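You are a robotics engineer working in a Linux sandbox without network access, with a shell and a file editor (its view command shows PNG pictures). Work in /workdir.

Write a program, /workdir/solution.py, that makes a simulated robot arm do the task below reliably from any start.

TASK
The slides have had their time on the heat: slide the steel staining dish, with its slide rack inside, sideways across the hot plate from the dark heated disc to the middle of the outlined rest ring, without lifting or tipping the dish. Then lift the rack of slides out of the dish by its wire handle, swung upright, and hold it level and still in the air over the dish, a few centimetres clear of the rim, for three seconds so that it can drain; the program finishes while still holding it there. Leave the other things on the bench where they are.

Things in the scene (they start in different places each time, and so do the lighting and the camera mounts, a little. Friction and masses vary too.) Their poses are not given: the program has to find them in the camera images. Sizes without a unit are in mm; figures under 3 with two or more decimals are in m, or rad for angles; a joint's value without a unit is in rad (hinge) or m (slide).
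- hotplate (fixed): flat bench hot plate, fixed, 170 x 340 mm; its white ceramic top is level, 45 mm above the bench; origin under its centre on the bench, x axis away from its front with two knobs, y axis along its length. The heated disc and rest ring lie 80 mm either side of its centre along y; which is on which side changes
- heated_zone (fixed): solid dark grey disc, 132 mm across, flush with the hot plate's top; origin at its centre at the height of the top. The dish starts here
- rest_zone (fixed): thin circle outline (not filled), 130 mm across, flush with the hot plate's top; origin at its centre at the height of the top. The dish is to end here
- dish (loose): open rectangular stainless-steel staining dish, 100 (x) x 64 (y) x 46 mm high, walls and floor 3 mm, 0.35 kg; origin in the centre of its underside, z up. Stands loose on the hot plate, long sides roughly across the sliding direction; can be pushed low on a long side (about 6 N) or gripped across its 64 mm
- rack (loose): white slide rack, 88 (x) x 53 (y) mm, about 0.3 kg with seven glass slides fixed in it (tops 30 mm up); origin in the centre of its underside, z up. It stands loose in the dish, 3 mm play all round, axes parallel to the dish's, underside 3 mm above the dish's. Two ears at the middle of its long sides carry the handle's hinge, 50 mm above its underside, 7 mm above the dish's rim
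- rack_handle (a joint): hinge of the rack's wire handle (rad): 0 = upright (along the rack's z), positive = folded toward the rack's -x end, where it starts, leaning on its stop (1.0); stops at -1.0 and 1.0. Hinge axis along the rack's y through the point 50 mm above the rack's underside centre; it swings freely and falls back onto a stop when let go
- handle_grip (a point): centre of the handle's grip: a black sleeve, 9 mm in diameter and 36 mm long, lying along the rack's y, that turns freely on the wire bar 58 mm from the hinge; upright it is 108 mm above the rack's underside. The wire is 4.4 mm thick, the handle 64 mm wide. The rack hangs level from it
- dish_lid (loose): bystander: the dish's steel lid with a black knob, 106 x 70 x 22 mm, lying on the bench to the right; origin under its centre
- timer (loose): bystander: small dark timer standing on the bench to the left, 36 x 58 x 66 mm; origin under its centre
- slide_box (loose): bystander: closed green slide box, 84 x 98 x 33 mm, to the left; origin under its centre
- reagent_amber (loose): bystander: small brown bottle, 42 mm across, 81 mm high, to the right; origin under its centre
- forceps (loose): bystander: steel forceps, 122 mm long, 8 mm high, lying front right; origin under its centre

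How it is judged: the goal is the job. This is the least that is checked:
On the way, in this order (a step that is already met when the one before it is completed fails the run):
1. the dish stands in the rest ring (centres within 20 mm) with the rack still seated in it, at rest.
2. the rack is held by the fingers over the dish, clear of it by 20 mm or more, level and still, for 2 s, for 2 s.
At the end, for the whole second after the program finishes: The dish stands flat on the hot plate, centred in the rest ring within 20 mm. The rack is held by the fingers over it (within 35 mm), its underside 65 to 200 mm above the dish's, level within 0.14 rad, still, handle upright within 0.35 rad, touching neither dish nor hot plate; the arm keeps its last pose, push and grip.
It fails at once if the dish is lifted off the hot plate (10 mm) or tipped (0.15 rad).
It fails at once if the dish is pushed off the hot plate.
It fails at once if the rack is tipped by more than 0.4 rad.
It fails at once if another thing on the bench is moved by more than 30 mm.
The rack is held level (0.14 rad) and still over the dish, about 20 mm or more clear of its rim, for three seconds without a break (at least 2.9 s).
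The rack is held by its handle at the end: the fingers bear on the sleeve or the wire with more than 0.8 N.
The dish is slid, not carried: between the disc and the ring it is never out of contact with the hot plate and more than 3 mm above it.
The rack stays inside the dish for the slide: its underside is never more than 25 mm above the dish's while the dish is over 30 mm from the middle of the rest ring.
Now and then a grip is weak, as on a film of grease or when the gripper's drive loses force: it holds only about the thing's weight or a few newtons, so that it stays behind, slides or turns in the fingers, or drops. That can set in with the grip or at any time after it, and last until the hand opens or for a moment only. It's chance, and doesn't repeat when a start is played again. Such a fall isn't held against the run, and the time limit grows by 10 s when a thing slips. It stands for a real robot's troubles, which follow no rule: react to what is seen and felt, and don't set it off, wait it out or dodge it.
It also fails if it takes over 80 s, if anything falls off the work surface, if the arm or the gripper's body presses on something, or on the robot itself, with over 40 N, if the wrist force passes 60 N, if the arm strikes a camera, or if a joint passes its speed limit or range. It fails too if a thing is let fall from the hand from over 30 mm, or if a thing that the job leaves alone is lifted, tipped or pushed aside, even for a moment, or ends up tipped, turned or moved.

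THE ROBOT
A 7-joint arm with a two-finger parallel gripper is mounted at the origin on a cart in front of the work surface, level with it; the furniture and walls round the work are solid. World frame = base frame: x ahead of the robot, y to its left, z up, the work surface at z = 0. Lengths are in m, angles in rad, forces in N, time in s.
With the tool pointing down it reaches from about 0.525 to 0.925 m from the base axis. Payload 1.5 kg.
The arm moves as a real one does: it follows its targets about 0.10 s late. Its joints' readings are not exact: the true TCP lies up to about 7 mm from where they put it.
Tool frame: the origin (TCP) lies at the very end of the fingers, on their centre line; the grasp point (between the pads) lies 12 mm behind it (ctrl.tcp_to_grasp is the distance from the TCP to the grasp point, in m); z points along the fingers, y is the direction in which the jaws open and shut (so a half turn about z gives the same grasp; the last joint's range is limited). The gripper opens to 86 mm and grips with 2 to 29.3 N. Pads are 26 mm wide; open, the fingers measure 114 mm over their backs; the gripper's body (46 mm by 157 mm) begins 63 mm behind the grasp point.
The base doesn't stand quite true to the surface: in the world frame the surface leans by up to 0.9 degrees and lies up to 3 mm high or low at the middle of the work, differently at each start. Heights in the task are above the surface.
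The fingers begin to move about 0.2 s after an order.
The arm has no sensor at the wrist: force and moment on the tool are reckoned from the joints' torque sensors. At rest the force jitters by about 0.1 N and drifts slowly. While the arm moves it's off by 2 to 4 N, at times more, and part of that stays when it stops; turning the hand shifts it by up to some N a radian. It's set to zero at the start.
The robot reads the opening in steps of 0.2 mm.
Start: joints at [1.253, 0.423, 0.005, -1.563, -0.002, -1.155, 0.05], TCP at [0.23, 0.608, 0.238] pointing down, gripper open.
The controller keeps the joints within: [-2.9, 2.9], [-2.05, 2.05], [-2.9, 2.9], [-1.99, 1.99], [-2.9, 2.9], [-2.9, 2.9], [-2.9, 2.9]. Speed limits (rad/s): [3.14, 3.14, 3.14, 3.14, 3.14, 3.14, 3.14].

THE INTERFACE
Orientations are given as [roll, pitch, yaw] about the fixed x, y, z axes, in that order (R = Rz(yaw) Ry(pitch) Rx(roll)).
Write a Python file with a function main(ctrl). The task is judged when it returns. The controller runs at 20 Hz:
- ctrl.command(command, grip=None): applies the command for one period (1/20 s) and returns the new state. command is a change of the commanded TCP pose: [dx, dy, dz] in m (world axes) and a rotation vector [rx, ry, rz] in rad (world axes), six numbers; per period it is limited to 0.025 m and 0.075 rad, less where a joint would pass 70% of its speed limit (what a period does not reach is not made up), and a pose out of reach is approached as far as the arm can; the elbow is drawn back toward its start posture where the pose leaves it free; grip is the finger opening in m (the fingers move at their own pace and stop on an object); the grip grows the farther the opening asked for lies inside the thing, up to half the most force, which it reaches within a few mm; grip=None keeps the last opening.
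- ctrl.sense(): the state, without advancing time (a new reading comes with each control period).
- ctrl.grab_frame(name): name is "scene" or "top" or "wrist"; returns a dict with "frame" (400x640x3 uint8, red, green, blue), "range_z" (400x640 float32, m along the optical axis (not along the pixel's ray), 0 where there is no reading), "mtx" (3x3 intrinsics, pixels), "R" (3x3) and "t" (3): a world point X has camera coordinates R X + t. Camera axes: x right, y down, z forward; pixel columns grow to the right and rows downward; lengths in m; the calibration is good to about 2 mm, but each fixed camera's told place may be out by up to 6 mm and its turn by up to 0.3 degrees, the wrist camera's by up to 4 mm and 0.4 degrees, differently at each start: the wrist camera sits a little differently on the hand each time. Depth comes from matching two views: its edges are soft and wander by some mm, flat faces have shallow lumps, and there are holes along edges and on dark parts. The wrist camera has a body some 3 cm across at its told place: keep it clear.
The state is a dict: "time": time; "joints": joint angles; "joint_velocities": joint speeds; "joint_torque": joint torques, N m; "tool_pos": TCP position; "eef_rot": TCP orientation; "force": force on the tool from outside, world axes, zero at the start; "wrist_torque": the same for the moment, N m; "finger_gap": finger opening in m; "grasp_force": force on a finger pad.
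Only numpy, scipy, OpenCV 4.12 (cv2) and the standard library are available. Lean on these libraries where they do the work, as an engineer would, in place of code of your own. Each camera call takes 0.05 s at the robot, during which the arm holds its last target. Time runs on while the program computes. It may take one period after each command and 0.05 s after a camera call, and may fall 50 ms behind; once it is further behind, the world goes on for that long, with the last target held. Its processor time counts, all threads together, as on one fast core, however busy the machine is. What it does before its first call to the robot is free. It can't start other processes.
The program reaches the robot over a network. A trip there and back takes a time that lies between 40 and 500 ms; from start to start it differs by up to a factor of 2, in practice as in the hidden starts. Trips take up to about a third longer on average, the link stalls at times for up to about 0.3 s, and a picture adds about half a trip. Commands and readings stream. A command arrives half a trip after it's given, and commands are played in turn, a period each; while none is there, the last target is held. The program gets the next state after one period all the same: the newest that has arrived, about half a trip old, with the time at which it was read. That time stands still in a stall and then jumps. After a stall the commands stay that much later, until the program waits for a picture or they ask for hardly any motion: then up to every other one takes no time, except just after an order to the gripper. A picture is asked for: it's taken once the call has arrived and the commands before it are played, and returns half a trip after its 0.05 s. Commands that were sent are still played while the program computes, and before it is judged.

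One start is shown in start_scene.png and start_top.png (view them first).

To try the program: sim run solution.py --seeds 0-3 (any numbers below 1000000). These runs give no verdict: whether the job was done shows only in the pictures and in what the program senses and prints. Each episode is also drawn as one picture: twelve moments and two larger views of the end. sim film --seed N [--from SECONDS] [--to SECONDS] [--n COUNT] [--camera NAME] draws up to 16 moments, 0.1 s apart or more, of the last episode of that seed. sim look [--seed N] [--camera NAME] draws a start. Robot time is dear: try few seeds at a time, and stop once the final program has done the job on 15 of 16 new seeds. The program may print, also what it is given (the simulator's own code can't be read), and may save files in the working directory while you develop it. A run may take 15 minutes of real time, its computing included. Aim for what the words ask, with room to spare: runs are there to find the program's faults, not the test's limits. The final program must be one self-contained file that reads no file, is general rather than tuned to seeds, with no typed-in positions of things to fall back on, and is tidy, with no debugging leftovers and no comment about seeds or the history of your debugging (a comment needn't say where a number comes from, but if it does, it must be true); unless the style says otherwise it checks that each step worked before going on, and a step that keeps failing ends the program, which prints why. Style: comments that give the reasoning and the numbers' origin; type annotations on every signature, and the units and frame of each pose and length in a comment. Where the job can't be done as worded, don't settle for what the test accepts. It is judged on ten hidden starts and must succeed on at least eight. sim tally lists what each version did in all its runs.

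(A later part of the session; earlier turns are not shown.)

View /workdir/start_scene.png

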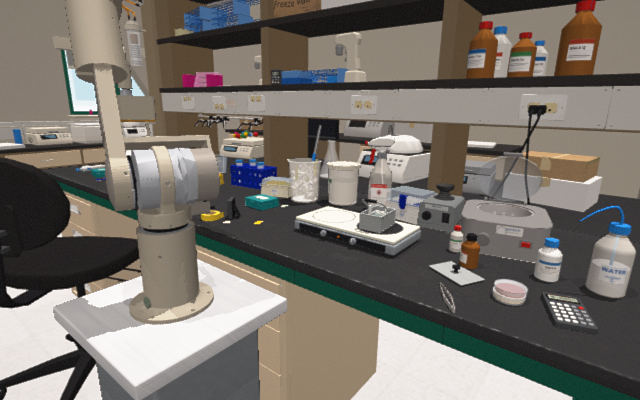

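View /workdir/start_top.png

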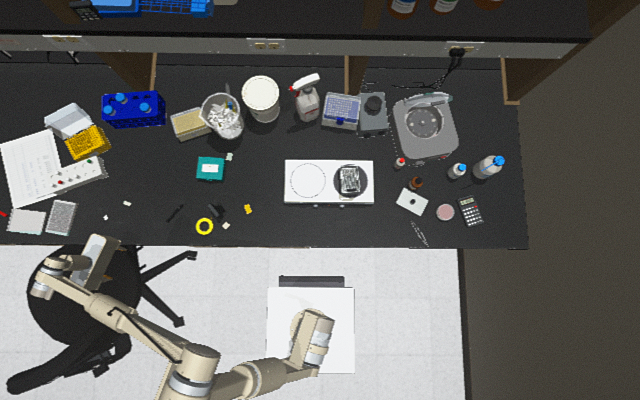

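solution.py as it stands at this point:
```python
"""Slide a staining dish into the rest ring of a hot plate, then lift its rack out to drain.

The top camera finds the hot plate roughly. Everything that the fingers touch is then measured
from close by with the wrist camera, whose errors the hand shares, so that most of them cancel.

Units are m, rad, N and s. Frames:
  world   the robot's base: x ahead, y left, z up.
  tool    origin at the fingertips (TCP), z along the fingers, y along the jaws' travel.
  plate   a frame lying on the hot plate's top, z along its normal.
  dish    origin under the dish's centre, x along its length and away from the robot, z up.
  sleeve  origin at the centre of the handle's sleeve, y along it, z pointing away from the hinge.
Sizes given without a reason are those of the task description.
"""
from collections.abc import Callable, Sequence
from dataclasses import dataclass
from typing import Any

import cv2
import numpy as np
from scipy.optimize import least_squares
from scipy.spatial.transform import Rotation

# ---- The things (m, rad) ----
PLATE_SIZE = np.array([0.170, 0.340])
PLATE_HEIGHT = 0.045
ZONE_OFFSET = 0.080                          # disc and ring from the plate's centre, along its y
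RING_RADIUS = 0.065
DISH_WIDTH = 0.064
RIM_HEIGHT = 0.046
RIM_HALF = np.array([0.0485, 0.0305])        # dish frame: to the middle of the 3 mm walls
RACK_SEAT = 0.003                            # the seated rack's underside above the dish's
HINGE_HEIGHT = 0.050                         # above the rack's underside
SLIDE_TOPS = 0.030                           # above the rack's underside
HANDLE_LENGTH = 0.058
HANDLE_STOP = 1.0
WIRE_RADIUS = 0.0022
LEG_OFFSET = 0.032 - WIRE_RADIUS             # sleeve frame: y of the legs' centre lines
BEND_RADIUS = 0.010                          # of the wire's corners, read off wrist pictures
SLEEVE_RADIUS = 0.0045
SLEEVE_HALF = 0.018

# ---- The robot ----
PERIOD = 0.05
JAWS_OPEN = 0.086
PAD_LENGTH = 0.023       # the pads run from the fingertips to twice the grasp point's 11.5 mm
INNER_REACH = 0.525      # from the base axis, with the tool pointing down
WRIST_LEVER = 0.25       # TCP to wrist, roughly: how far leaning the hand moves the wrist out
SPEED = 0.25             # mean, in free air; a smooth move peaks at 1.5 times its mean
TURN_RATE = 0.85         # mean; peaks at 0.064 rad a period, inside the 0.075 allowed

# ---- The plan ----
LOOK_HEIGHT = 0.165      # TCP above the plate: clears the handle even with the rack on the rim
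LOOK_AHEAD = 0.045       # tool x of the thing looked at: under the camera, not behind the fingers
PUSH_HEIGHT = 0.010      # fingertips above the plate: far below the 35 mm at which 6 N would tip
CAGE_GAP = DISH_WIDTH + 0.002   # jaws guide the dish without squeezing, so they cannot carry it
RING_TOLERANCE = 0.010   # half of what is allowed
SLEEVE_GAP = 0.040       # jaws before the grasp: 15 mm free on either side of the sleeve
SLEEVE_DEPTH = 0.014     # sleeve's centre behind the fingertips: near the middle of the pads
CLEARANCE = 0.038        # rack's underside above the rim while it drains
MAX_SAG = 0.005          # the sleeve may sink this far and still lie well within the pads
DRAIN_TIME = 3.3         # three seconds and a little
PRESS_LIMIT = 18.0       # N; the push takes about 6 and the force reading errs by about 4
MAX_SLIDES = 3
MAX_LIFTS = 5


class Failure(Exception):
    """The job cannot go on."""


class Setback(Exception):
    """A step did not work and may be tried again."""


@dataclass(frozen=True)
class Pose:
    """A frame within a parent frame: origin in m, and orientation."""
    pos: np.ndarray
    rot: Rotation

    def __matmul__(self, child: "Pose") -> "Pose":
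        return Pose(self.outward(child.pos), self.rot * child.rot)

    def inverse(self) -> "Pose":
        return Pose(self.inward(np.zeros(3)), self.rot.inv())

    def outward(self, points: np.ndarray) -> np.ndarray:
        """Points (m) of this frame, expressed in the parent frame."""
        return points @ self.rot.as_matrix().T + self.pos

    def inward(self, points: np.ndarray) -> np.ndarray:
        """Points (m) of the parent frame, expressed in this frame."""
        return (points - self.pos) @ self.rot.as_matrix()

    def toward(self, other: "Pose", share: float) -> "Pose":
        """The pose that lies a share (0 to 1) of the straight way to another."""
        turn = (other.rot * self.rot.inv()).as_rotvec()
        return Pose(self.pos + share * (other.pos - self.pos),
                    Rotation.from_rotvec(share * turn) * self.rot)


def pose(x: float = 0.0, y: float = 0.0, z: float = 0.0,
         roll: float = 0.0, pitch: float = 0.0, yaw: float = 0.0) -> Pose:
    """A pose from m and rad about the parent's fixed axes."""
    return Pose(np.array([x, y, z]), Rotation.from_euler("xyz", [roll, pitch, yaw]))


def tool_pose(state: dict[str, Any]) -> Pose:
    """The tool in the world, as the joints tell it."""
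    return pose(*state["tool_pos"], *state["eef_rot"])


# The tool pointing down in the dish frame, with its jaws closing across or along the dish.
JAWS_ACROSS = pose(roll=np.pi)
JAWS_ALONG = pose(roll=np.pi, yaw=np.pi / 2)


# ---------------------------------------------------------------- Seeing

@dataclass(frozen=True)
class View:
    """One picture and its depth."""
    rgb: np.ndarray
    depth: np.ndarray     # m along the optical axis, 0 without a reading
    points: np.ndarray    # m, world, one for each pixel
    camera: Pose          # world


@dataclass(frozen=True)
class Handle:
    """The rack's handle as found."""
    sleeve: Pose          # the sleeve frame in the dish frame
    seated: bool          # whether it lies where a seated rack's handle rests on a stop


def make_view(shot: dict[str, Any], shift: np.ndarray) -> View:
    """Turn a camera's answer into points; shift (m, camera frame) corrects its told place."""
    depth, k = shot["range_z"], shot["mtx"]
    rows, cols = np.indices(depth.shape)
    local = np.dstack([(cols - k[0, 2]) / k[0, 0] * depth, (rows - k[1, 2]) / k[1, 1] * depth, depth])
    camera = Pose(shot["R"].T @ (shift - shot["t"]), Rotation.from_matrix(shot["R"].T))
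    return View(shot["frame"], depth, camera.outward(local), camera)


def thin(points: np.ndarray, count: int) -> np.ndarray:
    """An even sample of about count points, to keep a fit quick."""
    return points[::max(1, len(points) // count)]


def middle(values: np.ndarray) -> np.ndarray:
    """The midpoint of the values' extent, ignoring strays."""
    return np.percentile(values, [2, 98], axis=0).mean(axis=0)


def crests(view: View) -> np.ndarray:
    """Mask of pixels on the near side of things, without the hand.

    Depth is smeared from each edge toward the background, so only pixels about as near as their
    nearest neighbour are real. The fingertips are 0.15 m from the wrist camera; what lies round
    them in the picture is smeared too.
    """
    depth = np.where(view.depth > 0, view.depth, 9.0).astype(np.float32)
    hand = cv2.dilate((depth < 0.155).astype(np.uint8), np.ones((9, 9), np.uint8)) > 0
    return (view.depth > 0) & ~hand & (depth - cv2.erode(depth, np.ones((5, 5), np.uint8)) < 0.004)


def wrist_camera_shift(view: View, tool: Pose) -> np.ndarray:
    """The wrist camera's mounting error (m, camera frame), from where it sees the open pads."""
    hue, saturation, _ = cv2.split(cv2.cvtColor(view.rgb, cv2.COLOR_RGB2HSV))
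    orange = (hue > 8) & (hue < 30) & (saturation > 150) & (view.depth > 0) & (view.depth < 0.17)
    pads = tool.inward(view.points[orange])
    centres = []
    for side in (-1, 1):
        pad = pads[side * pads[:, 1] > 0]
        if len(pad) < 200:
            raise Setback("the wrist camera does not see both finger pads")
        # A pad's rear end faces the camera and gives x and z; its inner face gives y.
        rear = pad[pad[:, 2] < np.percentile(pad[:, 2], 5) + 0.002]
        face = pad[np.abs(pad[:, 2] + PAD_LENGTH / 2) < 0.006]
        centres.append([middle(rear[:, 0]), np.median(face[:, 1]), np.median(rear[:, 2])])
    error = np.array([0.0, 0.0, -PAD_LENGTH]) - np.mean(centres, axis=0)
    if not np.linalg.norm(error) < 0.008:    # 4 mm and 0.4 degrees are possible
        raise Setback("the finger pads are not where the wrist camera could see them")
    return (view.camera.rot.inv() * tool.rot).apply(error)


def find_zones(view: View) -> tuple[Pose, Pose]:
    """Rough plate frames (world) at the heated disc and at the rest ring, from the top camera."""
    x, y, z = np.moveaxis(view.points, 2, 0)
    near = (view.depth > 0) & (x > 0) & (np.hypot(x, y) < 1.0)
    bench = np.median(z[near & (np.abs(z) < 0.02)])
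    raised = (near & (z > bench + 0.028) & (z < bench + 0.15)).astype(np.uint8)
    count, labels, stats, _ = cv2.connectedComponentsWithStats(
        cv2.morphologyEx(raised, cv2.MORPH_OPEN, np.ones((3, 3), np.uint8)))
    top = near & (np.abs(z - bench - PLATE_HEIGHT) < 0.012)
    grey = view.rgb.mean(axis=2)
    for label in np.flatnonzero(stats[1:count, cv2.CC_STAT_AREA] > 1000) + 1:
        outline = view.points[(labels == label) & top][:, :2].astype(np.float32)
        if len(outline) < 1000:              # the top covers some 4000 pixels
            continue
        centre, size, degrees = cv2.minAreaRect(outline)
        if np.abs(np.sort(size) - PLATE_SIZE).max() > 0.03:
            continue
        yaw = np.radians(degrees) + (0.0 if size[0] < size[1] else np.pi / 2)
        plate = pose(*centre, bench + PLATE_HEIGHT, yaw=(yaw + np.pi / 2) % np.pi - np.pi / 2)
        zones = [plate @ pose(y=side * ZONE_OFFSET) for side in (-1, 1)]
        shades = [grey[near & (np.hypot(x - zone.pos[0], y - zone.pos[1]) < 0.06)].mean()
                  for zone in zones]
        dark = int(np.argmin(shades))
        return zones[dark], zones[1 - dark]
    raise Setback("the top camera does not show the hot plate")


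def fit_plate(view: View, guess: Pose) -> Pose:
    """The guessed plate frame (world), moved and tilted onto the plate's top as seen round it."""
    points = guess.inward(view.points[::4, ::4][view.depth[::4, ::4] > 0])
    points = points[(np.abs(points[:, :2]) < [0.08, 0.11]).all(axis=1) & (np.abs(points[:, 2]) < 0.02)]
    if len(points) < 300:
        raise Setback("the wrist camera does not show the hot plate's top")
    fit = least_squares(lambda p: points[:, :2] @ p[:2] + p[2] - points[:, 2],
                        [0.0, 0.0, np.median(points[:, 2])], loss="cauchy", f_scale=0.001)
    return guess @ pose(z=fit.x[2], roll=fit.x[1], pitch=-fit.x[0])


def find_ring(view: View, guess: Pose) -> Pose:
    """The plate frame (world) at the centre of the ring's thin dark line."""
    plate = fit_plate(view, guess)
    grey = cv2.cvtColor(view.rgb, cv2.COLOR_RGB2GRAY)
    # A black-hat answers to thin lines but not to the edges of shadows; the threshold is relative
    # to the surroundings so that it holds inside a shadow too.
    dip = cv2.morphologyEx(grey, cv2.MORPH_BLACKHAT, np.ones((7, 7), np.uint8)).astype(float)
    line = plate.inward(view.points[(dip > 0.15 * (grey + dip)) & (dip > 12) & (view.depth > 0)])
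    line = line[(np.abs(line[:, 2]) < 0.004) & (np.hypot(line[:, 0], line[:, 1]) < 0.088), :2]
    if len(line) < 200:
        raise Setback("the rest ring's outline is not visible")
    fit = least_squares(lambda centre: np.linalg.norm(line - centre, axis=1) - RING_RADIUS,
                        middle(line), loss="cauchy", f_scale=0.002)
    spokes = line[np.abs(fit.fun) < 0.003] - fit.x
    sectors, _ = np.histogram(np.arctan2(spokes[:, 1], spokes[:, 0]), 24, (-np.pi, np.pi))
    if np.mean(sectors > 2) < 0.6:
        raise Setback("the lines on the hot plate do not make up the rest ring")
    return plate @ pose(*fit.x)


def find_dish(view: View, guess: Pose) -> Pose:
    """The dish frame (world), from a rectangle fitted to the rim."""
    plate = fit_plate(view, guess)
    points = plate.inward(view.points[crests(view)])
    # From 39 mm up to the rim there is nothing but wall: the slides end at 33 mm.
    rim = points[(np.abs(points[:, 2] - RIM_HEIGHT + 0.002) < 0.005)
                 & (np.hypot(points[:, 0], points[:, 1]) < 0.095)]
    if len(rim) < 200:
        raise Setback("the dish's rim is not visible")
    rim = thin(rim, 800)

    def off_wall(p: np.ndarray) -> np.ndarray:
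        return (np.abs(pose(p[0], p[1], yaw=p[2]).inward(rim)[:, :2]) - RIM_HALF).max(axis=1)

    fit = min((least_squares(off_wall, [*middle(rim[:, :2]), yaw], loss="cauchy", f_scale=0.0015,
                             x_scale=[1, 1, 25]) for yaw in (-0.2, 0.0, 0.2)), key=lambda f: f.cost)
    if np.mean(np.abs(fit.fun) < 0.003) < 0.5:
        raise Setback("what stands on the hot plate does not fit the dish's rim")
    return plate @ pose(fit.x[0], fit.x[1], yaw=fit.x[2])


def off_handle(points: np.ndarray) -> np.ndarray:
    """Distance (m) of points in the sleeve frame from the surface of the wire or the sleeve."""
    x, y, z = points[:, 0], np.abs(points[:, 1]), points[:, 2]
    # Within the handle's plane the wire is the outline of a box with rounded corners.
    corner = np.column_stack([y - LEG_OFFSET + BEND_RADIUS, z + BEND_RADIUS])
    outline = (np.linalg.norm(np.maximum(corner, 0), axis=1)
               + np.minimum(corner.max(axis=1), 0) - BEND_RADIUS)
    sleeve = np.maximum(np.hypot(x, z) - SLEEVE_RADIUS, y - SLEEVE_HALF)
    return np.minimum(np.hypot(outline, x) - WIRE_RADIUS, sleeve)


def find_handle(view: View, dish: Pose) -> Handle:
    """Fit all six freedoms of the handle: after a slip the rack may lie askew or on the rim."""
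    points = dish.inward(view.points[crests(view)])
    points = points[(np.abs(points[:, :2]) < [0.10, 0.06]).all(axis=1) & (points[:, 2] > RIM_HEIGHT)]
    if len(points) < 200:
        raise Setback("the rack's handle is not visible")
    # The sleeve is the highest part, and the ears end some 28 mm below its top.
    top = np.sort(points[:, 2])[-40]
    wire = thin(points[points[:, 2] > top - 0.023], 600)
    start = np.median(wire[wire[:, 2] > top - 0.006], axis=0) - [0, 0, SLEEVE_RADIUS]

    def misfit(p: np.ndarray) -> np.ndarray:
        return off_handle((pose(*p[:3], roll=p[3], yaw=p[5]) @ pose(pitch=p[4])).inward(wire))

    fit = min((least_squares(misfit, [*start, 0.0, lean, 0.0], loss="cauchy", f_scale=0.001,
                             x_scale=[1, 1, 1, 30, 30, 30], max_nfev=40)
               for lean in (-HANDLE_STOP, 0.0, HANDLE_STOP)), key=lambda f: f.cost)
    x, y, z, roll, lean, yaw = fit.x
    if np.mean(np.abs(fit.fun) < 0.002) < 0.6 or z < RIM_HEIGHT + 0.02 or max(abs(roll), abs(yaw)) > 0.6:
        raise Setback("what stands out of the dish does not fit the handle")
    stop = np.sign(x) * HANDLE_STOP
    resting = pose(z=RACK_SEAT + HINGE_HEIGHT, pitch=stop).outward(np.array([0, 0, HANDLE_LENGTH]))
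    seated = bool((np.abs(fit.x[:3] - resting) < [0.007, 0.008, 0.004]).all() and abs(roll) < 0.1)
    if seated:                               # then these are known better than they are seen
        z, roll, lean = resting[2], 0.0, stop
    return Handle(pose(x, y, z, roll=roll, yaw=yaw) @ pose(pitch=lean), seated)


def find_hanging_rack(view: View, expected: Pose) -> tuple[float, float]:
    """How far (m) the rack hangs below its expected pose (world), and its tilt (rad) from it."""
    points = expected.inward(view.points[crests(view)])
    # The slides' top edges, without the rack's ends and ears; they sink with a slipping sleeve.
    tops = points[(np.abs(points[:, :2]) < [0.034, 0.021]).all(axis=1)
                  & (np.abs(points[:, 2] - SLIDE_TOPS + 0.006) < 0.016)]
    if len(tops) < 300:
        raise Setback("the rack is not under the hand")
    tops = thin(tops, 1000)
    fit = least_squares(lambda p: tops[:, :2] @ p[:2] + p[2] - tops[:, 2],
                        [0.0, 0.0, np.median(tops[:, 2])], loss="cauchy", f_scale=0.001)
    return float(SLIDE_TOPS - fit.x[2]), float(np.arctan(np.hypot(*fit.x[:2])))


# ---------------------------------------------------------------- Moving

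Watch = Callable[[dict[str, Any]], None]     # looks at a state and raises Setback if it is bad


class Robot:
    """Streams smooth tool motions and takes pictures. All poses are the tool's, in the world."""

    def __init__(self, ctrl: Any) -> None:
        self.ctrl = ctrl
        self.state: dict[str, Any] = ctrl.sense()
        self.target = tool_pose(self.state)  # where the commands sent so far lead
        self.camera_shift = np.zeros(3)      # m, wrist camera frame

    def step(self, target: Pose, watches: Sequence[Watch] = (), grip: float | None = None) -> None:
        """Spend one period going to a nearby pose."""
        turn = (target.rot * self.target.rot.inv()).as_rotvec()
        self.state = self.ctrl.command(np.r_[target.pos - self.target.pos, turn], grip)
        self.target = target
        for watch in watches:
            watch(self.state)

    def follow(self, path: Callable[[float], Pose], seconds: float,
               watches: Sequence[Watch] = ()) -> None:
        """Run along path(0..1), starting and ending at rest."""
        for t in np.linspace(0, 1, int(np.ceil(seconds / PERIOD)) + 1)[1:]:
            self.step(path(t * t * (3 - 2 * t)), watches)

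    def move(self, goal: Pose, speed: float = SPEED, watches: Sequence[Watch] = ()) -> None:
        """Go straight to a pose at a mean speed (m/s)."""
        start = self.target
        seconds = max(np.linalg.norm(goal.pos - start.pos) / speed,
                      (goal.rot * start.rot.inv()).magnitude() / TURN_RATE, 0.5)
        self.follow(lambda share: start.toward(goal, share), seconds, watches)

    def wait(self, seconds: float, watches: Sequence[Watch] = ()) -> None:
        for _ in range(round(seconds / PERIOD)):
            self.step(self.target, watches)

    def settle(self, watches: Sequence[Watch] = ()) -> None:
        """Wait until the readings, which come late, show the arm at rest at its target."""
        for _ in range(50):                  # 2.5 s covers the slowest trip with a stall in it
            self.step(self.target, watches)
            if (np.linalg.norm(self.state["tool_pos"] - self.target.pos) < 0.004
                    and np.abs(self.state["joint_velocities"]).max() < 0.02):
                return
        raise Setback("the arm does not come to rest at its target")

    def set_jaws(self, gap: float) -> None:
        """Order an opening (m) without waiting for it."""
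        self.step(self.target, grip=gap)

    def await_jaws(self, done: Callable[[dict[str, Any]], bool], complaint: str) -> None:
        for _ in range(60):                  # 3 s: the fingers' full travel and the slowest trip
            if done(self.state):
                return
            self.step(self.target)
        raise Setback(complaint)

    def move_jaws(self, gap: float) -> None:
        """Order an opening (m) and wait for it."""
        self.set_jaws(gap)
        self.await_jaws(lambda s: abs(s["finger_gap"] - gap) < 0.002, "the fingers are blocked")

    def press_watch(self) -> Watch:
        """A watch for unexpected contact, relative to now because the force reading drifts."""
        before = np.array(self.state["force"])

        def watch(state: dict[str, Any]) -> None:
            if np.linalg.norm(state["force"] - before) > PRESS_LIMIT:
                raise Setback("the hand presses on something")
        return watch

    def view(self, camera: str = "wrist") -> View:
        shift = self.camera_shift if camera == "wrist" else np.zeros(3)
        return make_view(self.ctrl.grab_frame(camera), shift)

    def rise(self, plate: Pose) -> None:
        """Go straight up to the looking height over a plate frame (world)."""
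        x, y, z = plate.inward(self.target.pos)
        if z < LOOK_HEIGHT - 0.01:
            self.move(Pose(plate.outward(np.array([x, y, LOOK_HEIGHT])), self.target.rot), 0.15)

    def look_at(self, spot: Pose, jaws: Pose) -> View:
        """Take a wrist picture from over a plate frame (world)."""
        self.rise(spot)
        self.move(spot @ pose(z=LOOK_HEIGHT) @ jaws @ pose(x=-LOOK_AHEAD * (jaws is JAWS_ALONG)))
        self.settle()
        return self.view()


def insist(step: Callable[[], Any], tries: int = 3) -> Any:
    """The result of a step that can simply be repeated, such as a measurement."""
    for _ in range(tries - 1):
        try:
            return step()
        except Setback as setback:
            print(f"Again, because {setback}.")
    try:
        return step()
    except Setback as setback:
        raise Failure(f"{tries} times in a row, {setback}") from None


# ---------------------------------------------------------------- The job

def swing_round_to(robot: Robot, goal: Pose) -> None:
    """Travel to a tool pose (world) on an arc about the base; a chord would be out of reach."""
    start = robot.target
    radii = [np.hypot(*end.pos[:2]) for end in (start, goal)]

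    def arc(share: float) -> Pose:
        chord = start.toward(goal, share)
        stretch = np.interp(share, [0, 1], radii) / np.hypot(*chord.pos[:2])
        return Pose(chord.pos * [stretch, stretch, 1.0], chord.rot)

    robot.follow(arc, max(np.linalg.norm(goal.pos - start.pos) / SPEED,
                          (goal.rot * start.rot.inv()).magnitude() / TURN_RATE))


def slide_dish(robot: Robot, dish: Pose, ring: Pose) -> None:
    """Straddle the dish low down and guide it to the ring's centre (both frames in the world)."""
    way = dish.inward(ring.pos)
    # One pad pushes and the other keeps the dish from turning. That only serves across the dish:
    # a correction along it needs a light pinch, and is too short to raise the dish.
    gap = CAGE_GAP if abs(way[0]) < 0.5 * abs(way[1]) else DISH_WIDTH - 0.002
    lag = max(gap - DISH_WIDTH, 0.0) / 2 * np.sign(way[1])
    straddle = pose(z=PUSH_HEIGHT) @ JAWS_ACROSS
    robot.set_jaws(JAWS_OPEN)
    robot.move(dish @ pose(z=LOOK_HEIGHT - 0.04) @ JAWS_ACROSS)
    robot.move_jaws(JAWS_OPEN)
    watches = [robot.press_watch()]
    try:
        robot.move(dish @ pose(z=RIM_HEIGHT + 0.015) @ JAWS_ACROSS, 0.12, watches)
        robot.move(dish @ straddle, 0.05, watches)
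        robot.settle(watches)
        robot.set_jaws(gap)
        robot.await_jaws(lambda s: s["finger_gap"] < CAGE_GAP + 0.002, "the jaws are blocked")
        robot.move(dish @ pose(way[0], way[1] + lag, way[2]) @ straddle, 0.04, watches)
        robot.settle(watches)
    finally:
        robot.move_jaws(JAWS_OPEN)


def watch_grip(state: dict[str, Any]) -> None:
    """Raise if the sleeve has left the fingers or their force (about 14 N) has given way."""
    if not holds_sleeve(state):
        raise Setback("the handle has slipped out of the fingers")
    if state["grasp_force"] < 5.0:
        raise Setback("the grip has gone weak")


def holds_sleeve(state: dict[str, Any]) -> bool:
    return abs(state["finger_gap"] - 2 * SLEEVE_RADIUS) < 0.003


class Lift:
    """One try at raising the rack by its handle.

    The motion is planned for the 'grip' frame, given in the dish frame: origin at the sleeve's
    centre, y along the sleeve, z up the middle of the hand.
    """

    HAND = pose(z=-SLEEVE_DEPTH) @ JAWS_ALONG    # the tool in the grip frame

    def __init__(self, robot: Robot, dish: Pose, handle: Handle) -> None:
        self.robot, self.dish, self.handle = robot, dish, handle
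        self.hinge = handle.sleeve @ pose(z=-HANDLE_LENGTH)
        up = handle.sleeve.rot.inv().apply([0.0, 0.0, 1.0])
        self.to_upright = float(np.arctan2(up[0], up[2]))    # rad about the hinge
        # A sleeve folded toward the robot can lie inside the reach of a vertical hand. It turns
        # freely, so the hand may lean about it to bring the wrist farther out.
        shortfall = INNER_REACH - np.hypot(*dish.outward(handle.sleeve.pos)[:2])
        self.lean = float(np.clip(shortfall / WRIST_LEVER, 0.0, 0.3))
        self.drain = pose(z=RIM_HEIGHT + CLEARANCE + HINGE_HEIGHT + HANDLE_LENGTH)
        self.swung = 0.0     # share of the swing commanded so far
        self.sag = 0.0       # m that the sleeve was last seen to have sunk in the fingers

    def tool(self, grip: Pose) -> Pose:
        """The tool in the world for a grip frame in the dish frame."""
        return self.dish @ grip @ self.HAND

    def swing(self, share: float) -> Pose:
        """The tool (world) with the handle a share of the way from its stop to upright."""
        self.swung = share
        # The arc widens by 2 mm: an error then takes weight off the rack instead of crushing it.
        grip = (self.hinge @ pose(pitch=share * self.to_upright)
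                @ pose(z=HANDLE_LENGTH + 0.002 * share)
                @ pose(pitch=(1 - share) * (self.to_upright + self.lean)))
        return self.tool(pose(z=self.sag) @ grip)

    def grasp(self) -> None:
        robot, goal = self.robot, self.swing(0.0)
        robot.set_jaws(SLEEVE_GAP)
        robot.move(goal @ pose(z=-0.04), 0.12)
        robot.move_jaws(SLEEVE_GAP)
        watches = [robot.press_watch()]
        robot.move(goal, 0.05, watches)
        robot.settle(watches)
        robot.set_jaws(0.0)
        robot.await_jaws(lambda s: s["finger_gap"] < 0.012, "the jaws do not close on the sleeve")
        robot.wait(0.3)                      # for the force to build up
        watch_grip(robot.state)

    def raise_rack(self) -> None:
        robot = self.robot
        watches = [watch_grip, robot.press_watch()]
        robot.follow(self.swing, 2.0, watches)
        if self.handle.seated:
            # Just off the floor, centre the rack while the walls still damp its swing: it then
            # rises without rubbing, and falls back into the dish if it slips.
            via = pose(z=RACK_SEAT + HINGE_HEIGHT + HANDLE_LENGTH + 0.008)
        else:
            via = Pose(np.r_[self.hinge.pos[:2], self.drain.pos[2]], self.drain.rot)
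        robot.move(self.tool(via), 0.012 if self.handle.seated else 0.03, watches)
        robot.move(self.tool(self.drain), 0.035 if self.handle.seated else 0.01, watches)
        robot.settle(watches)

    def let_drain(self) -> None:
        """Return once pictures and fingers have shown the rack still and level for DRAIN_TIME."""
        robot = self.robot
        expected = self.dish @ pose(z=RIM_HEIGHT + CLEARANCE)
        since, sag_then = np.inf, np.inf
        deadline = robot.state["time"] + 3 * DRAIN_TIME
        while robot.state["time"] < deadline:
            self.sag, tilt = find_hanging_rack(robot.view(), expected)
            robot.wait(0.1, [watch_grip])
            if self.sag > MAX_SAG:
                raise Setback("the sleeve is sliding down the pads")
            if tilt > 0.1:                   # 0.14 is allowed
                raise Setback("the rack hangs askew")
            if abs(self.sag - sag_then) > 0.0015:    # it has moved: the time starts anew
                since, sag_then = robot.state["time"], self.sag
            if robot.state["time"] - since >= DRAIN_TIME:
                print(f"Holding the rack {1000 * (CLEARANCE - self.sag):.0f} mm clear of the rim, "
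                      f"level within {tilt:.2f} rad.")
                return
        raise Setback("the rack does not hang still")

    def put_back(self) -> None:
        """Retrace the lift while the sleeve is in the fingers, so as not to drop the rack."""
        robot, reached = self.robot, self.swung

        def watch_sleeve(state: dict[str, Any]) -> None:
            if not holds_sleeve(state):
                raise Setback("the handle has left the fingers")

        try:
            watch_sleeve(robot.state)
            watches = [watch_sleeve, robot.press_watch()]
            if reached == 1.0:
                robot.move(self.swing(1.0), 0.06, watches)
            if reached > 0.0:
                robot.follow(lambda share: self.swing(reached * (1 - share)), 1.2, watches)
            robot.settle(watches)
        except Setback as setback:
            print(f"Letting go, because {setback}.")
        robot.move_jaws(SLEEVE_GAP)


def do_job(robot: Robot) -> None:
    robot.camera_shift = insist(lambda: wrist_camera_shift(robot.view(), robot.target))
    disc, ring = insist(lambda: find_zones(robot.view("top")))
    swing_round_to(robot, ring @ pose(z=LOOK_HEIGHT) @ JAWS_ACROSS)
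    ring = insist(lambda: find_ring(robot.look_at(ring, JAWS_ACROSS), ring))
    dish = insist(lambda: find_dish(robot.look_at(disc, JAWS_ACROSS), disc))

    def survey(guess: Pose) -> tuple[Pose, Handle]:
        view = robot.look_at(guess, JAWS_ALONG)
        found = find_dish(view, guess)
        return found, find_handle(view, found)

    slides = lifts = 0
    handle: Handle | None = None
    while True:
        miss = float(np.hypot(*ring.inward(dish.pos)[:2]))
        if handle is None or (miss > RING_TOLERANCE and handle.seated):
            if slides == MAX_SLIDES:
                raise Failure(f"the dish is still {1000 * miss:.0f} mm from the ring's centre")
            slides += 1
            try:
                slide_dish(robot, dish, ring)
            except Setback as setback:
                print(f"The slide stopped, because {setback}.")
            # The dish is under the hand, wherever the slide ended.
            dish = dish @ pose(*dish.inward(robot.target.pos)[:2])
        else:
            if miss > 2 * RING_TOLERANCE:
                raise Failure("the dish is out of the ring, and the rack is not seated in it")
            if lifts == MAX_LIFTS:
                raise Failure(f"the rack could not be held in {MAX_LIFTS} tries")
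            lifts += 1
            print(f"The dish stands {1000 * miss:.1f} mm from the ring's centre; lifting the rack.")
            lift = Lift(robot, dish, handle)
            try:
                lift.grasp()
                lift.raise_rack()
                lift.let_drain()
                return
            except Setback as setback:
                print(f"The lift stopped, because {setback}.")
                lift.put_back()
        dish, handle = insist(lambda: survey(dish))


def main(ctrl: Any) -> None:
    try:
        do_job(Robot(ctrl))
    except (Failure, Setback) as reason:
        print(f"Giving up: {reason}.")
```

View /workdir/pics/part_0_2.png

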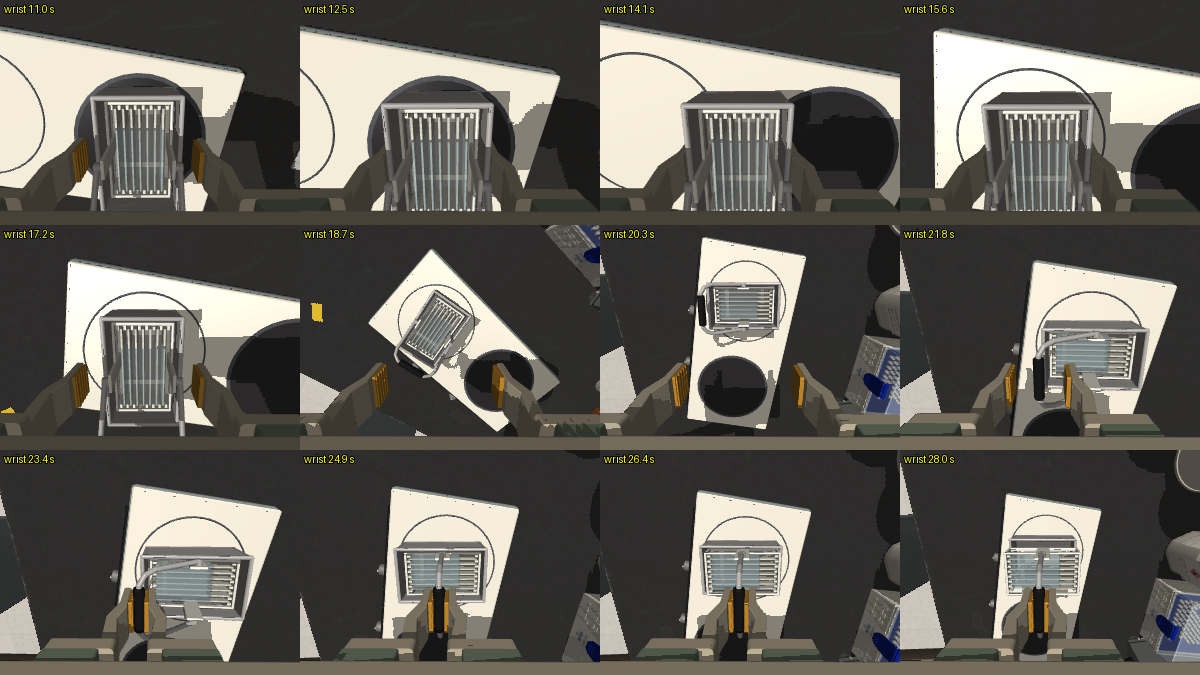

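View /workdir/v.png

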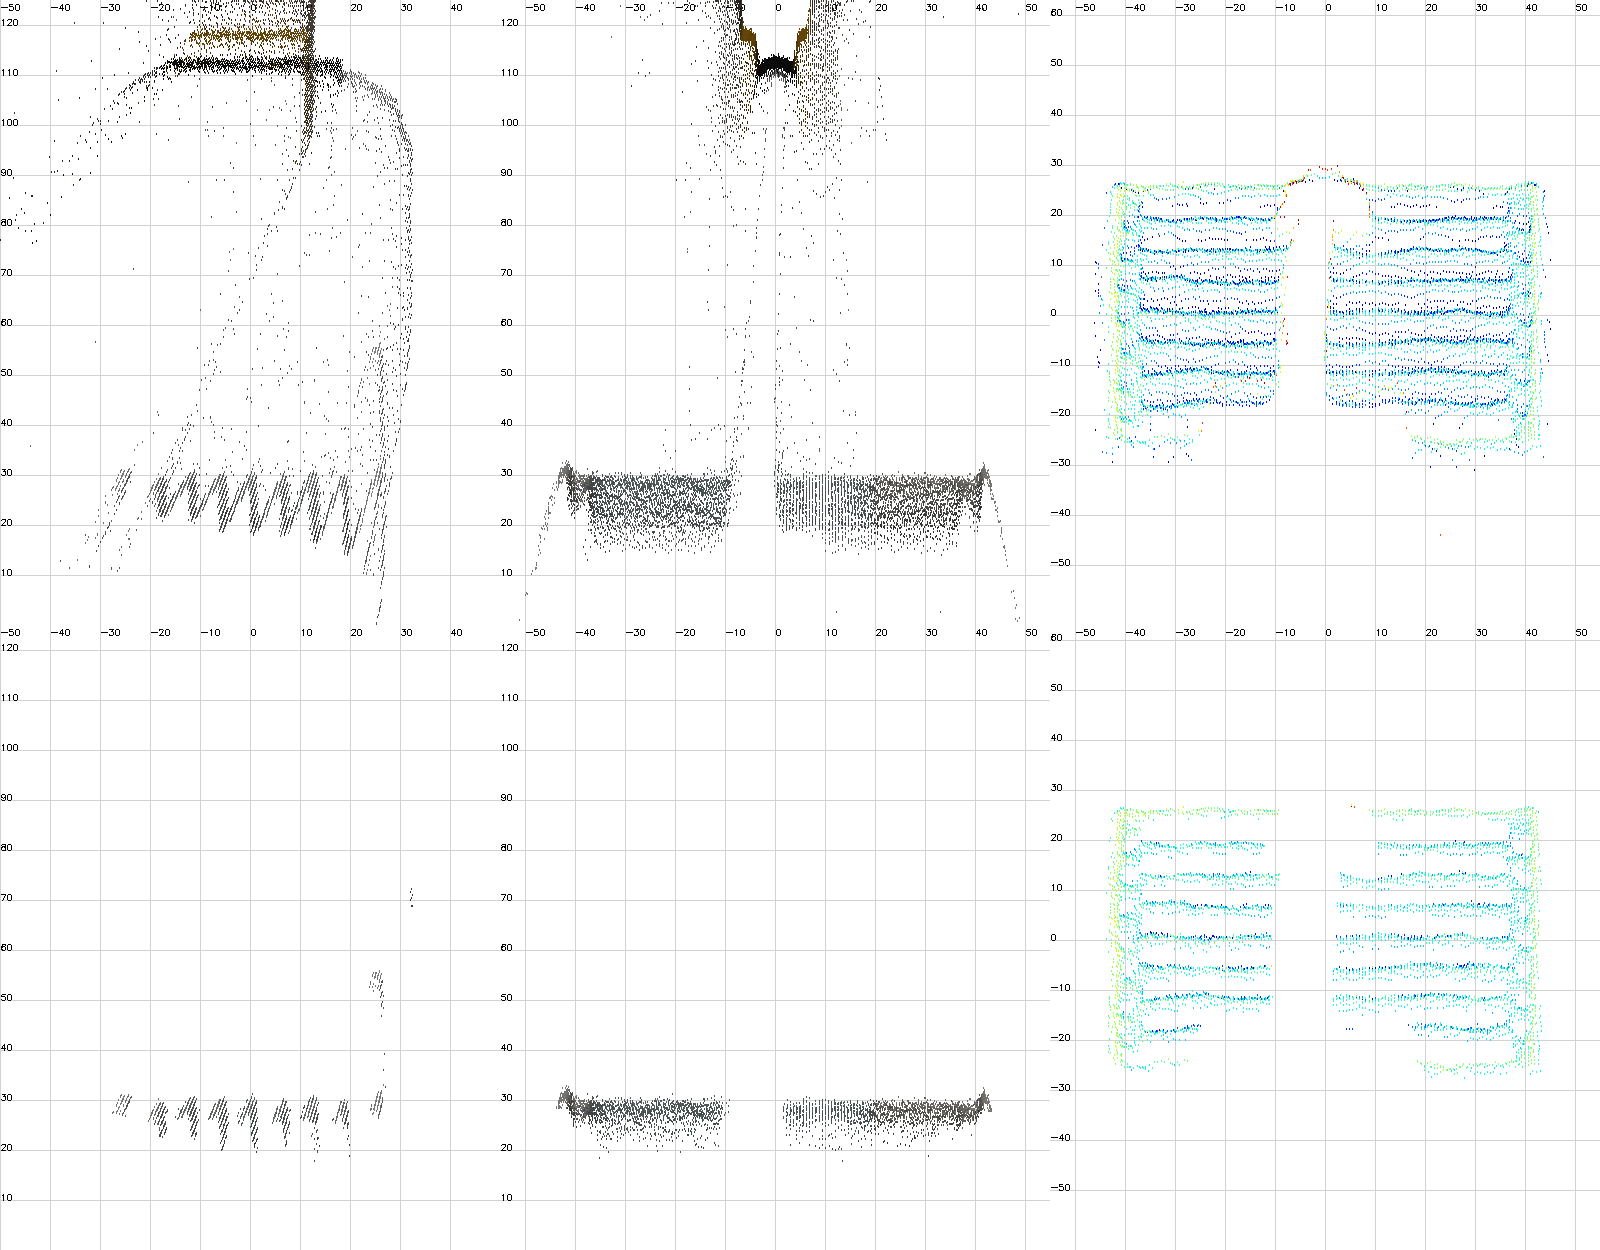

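```bash
cd /workdir; python3 - <<'E'
s=open('solution.py').read()
def rep(a,b):
    global s
    assert s.count(a)==1,a
    s=s.replace(a,b)
a=s.index('def find_hanging_rack');b=s.index('# ---------------------------------------------------------------- Moving')
s=s[:a]+'''def find_hanging_rack(view: View, expected: Pose) -> tuple[float, float, float]:
    """The rack's sag (m, down), sway (m, along x) and tilt (rad) from its expected pose (world)."""
    points = expected.inward(view.points[crests(view)])
    # The band reaches low enough to follow the rack until the sleeve would leave the pads.
    upper = points[(np.abs(points[:, :2]) < [0.06, 0.021]).all(axis=1)
                   & (np.abs(points[:, 2] - SLIDE_TOPS + 0.006) < 0.016)]
    slides = thin(upper[np.abs(upper[:, 0]) < 0.034], 1000)      # without the rack's ends
    if len(slides) < 300:
        raise Setback("the rack is not under the hand")
    fit = least_squares(lambda p: slides[:, 2] - slides[:, :2] @ p[:2] - p[2],
                        [0.0, 0.0, np.median(slides[:, 2])], loss="cauchy", f_scale=0.001)
    tops = fit.x[2] + np.percentile(fit.fun, 95)     # many of the points lie on the slides' sides
    return float(SLIDE_TOPS - tops), float(middle(upper[:, 0])), float(np.arctan(np.hypot(*fit.x[:2])))


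'''+s[b:]
a=s.index('        for _ in range(50):');b=s.index('        raise Setback("the arm does not come')
s=s[:a]+'''        # Judged at the tool, since the elbow drifts on by itself, and by the readings' own times,
        # since they stand still while the link stalls.
        before = self.state
        for _ in range(60):                  # 3 s covers the slowest trip with a stall in it
            self.step(self.target, watches)
            if self.state["time"] - before["time"] < 0.09:
                continue
            tool = tool_pose(self.state)
            if (np.linalg.norm(tool.pos - before["tool_pos"]) < 0.001
                    and np.linalg.norm(tool.pos - self.target.pos) < 0.004
                    and (tool.rot * self.target.rot.inv()).magnitude() < 0.015):
                return
            before = self.state
'''+s[b:]
rep('''JAWS_ALONG = pose(roll=np.pi, yaw=np.pi / 2)
''','''JAWS_ALONG = pose(roll=np.pi, yaw=np.pi / 2)
# The tool for taking pictures, in the dish frame. Turned along the dish it stands 45 mm back, so
# that the handle lies under the camera and not behind a finger.
LOOK_ACROSS = pose(z=LOOK_HEIGHT) @ JAWS_ACROSS
LOOK_ALONG = pose(z=LOOK_HEIGHT) @ JAWS_ALONG @ pose(x=-0.045)
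''')
rep('''LOOK_AHEAD = 0.045       # tool x of the thing looked at: under the camera, not behind the fingers
''','')
rep('''jaws: Pose) -> View:
        """Take a wrist picture from over a plate frame (world)."""''','''stance: Pose) -> View:
        """Take a wrist picture over a plate frame (world), with the tool at a stance in it."""''')
rep('spot @ pose(z=LOOK_HEIGHT) @ jaws @ pose(x=-LOOK_AHEAD * (jaws is JAWS_ALONG))','spot @ stance')
rep('ring @ pose(z=LOOK_HEIGHT) @ JAWS_ACROSS','ring @ LOOK_ACROSS')
rep('look_at(ring, JAWS_ACROSS)','look_at(ring, LOOK_ACROSS)')
rep('look_at(disc, JAWS_ACROSS)','look_at(disc, LOOK_ACROSS)')
rep('look_at(guess, JAWS_ALONG)','look_at(guess, LOOK_ALONG)')
rep('CLEARANCE = 0.038 ','CLEARANCE = 0.035 ')
rep('since, sag_then = np.inf, np.inf','since, hung = np.inf, np.full(2, np.inf)     # s; sag and sway (m) at that time')
rep('self.sag, tilt = find','self.sag, sway, tilt = find')
rep('''            if abs(self.sag - sag_then) > 0.0015:    # it has moved: the time starts anew
                since, sag_then = robot.state["time"], self.sag
''','''            if np.abs(hung - [self.sag, sway]).max() > 0.002:    # it moved: the time starts anew
                since, hung = robot.state["time"], np.array([self.sag, sway])
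''')
a=s.index('def watch_grip');b=s.index('class Lift')
s=s[:a]+'''def watch_handle(state: dict[str, Any]) -> None:
    """Raise if the jaws have shut further than even the bare wire would let them."""
    if state["finger_gap"] < 0.003:
        raise Setback("the handle is not in the fingers")


def watch_grip(state: dict[str, Any]) -> None:
    """Raise unless the pads bear on the sleeve with a fair part of their usual 14.6 N."""
    watch_handle(state)
    if abs(state["finger_gap"] - 2 * SLEEVE_RADIUS) > 0.003:
        raise Setback("the sleeve is not squarely between the pads")
    if state["grasp_force"] < 5.0:
        raise Setback("the grip has gone weak")


'''+s[b:]
rep('''self.swung

        def watch_sleeve(state: dict[str, Any]) -> None:
            if not holds_sleeve(state):
                raise Setback("the handle has left the fingers")

        try:
            watch_sleeve(robot.state)
            watches = [watch_sleeve,''','''self.swung
        try:
            watch_handle(robot.state)
            watches = [watch_handle,''')
open('solution.py','w').write(s)
E
cat solution.py wrap.txt > dev.py; sim run dev.py --seeds 3-8 | awk '/find_hanging/{n++; if(n%4)next} {print}'
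```

```text
seed 3: ran (28.66 s, 0.13 s of it while the program computed)
  peaks (forces smoothed over 0.04 s; joint_speed as a share of its limit): {'wrist_N': 2.85, 'joint_speed': 0.41}
  printed:
      0.1 wrist_camera_shift [-0.0003  0.0009  0.002 ]
      3.4 find_ring [553.858, 151.941, 47.958, 0.006, -0.024, 0.169]
      4.8 find_dish [581.627, -5.473, 47.921, 0.007, -0.023, 0.059]
      15.8 find_dish [555.412, 151.785, 48.064, 0.003, -0.022, 0.05]
      15.9 find_handle ([-49.293, -0.779, 84.338, -0.0, -1.0, -0.01], True)
    The dish stands 1.6 mm from the ring's centre; lifting the rack.
      24.6 find_hanging_rack [0.001  0.0001 0.0254]
      25.7 find_hanging_rack [0.0008 0.0001 0.0255]
      26.9 find_hanging_rack [0.0009 0.0003 0.0174]
    Holding the rack 34 mm clear of the rim, level within 0.02 rad.
    d/r_1799221562940.pkl
seed 4: ran (28.49 s, 0.17 s of it while the program computed)
  peaks (forces smoothed over 0.04 s; joint_speed as a share of its limit): {'wrist_N': 2.77, 'joint_speed': 0.4}
  printed:
      0.1 wrist_camera_shift [-0.0006  0.0027 -0.0029]
      3.6 find_ring [597.106, 85.988, 49.606, 0.001, 0.001, -0.215]
      5.1 find_dish [572.703, -66.174, 50.412, -0.001, 0.0, -0.03]
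      15.6 find_dish [597.058, 86.468, 49.579, -0.004, 0.0, -0.032]
      15.7 find_handle ([-48.893, -2.172, 84.338, 0.0, -1.0, 0.016], True)
    The dish stands 0.5 mm from the ring's centre; lifting the rack.
      24.0 find_hanging_rack [-0.0001 -0.      0.0226]
      24.9 find_hanging_rack [-0.0004  0.0001  0.0215]
      25.9 find_hanging_rack [-0.0003  0.0002  0.0184]
      26.8 find_hanging_rack [-0.0003  0.0001  0.0225]
    Holding the rack 35 mm clear of the rim, level within 0.02 rad.
    d/r_1799221566645.pkl
seed 5: ran (29.57 s, 0.17 s of it while the program computed)
  peaks (forces smoothed over 0.04 s; joint_speed as a share of its limit): {'wrist_N': 2.87, 'joint_speed': 0.4}
  printed:
      0.1 wrist_camera_shift [-0.0011  0.0043 -0.0012]
      4.2 find_ring [564.346, -21.231, 46.463, 0.015, -0.008, -0.109]
      5.4 find_dish [591.071, 143.966, 49.021, 0.018, -0.006, -0.141]
      16.8 find_dish [565.581, -21.509, 46.621, 0.013, -0.008, -0.152]
      17.0 find_handle ([-49.124, -0.585, 84.338, 0.0, -1.0, 0.004], True)
    The dish stands 1.3 mm from the ring's centre; lifting the rack.
      25.4 find_hanging_rack [0.0007 0.0005 0.0127]
      26.6 find_hanging_rack [0.0007 0.0006 0.0098]
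      27.8 find_hanging_rack [0.0003 0.0006 0.0121]
    Holding the rack 35 mm clear of the rim, level within 0.01 rad.
    d/r_1799221564922.pkl
seed 6: ran (29.51 s, 0.12 s of it while the program computed)
  peaks (forces smoothed over 0.04 s; joint_speed as a share of its limit): {'wrist_N': 3.29, 'joint_speed': 0.41}
  printed:
      0.1 wrist_camera_shift [-0.0014  0.0003  0.002 ]
      4.0 find_ring [536.718, 19.334, 48.695, 0.005, 0.002, 0.238]
      5.4 find_dish [571.615, -141.735, 48.33, 0.003, 0.001, 0.351]
      16.5 find_dish [536.86, 18.403, 48.584, -0.0, 0.003, 0.356]
      16.6 find_handle ([-49.183, -0.446, 84.338, -0.0, -1.0, -0.01], True)
    The dish stands 0.9 mm from the ring's centre; lifting the rack.
      25.1 find_hanging_rack [0.0002 0.0009 0.0144]
      26.3 find_hanging_rack [0.0003 0.001  0.0113]
      27.4 find_hanging_rack [0.0003 0.0011 0.0141]
    Holding the rack 35 mm clear of the rim, level within 0.02 rad.
    d/r_1799221565262.pkl
seed 7: ran (28.82 s, 0.14 s of it while the program computed)
  peaks (forces smoothed over 0.04 s; joint_speed as a share of its limit): {'wrist_N': 3.35, 'joint_speed': 0.4}
  printed:
      0.1 wrist_camera_shift [0.0009 0.0013 0.0017]
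      3.5 find_ring [570.157, 155.266, 53.08, 0.017, -0.011, -0.126]
      4.6 find_dish [549.5, -4.88, 51.072, 0.012, -0.015, 0.057]
      16.1 find_dish [571.143, 154.539, 53.064, 0.01, -0.018, 0.061]
      16.3 find_handle ([-48.833, -2.029, 84.338, -0.0, -1.0, 0.024], True)
    The dish stands 1.2 mm from the ring's centre; lifting the rack.
      24.1 find_hanging_rack [0.001  0.0006 0.0276]
      25.1 find_hanging_rack [0.0009 0.0005 0.0238]
      26.1 find_hanging_rack [0.0009 0.0005 0.0232]
      27.1 find_hanging_rack [0.0009 0.0005 0.0249]
    Holding the rack 34 mm clear of the rim, level within 0.02 rad.
    d/r_1799221589460.pkl
seed 8: ran (29.16 s, 0.13 s of it while the program computed)
  peaks (forces smoothed over 0.04 s; joint_speed as a share of its limit): {'wrist_N': 2.91, 'joint_speed': 0.4}
  printed:
      0.1 wrist_camera_shift [0.0012 0.0001 0.0005]
      4.2 find_ring [552.62, -32.674, 47.032, -0.003, -0.005, -0.012]
      5.3 find_dish [558.54, 127.885, 47.184, 0.001, -0.004, -0.118]
      16.2 find_dish [552.703, -33.489, 47.146, -0.003, -0.008, -0.119]
      16.4 find_handle ([-48.982, -1.143, 84.338, -0.0, -1.0, 0.004], True)
    The dish stands 0.8 mm from the ring's centre; lifting the rack.
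      24.7 find_hanging_rack [0.0004 0.0002 0.0095]
      25.6 find_hanging_rack [0.0005 0.0002 0.0043]
      26.8 find_hanging_rack [0.0002 0.0003 0.0033]
      27.7 find_hanging_rack [0.0002 0.0003 0.0071]
    Holding the rack 35 mm clear of the rim, level within 0.01 rad.
    d/r_1799221589253.pkl
seed 3 drawn, picture: /workdir/pics/film_13_3.png
seed 4 drawn, picture: /workdir/pics/film_13_4.png
seed 5 drawn, picture: /workdir/pics/film_13_5.png
seed 6 drawn, picture: /workdir/pics/film_13_6.png
seed 7 drawn, picture: /workdir/pics/film_13_7.png
seed 8 drawn, picture: /workdir/pics/film_13_8.png
6 run
```

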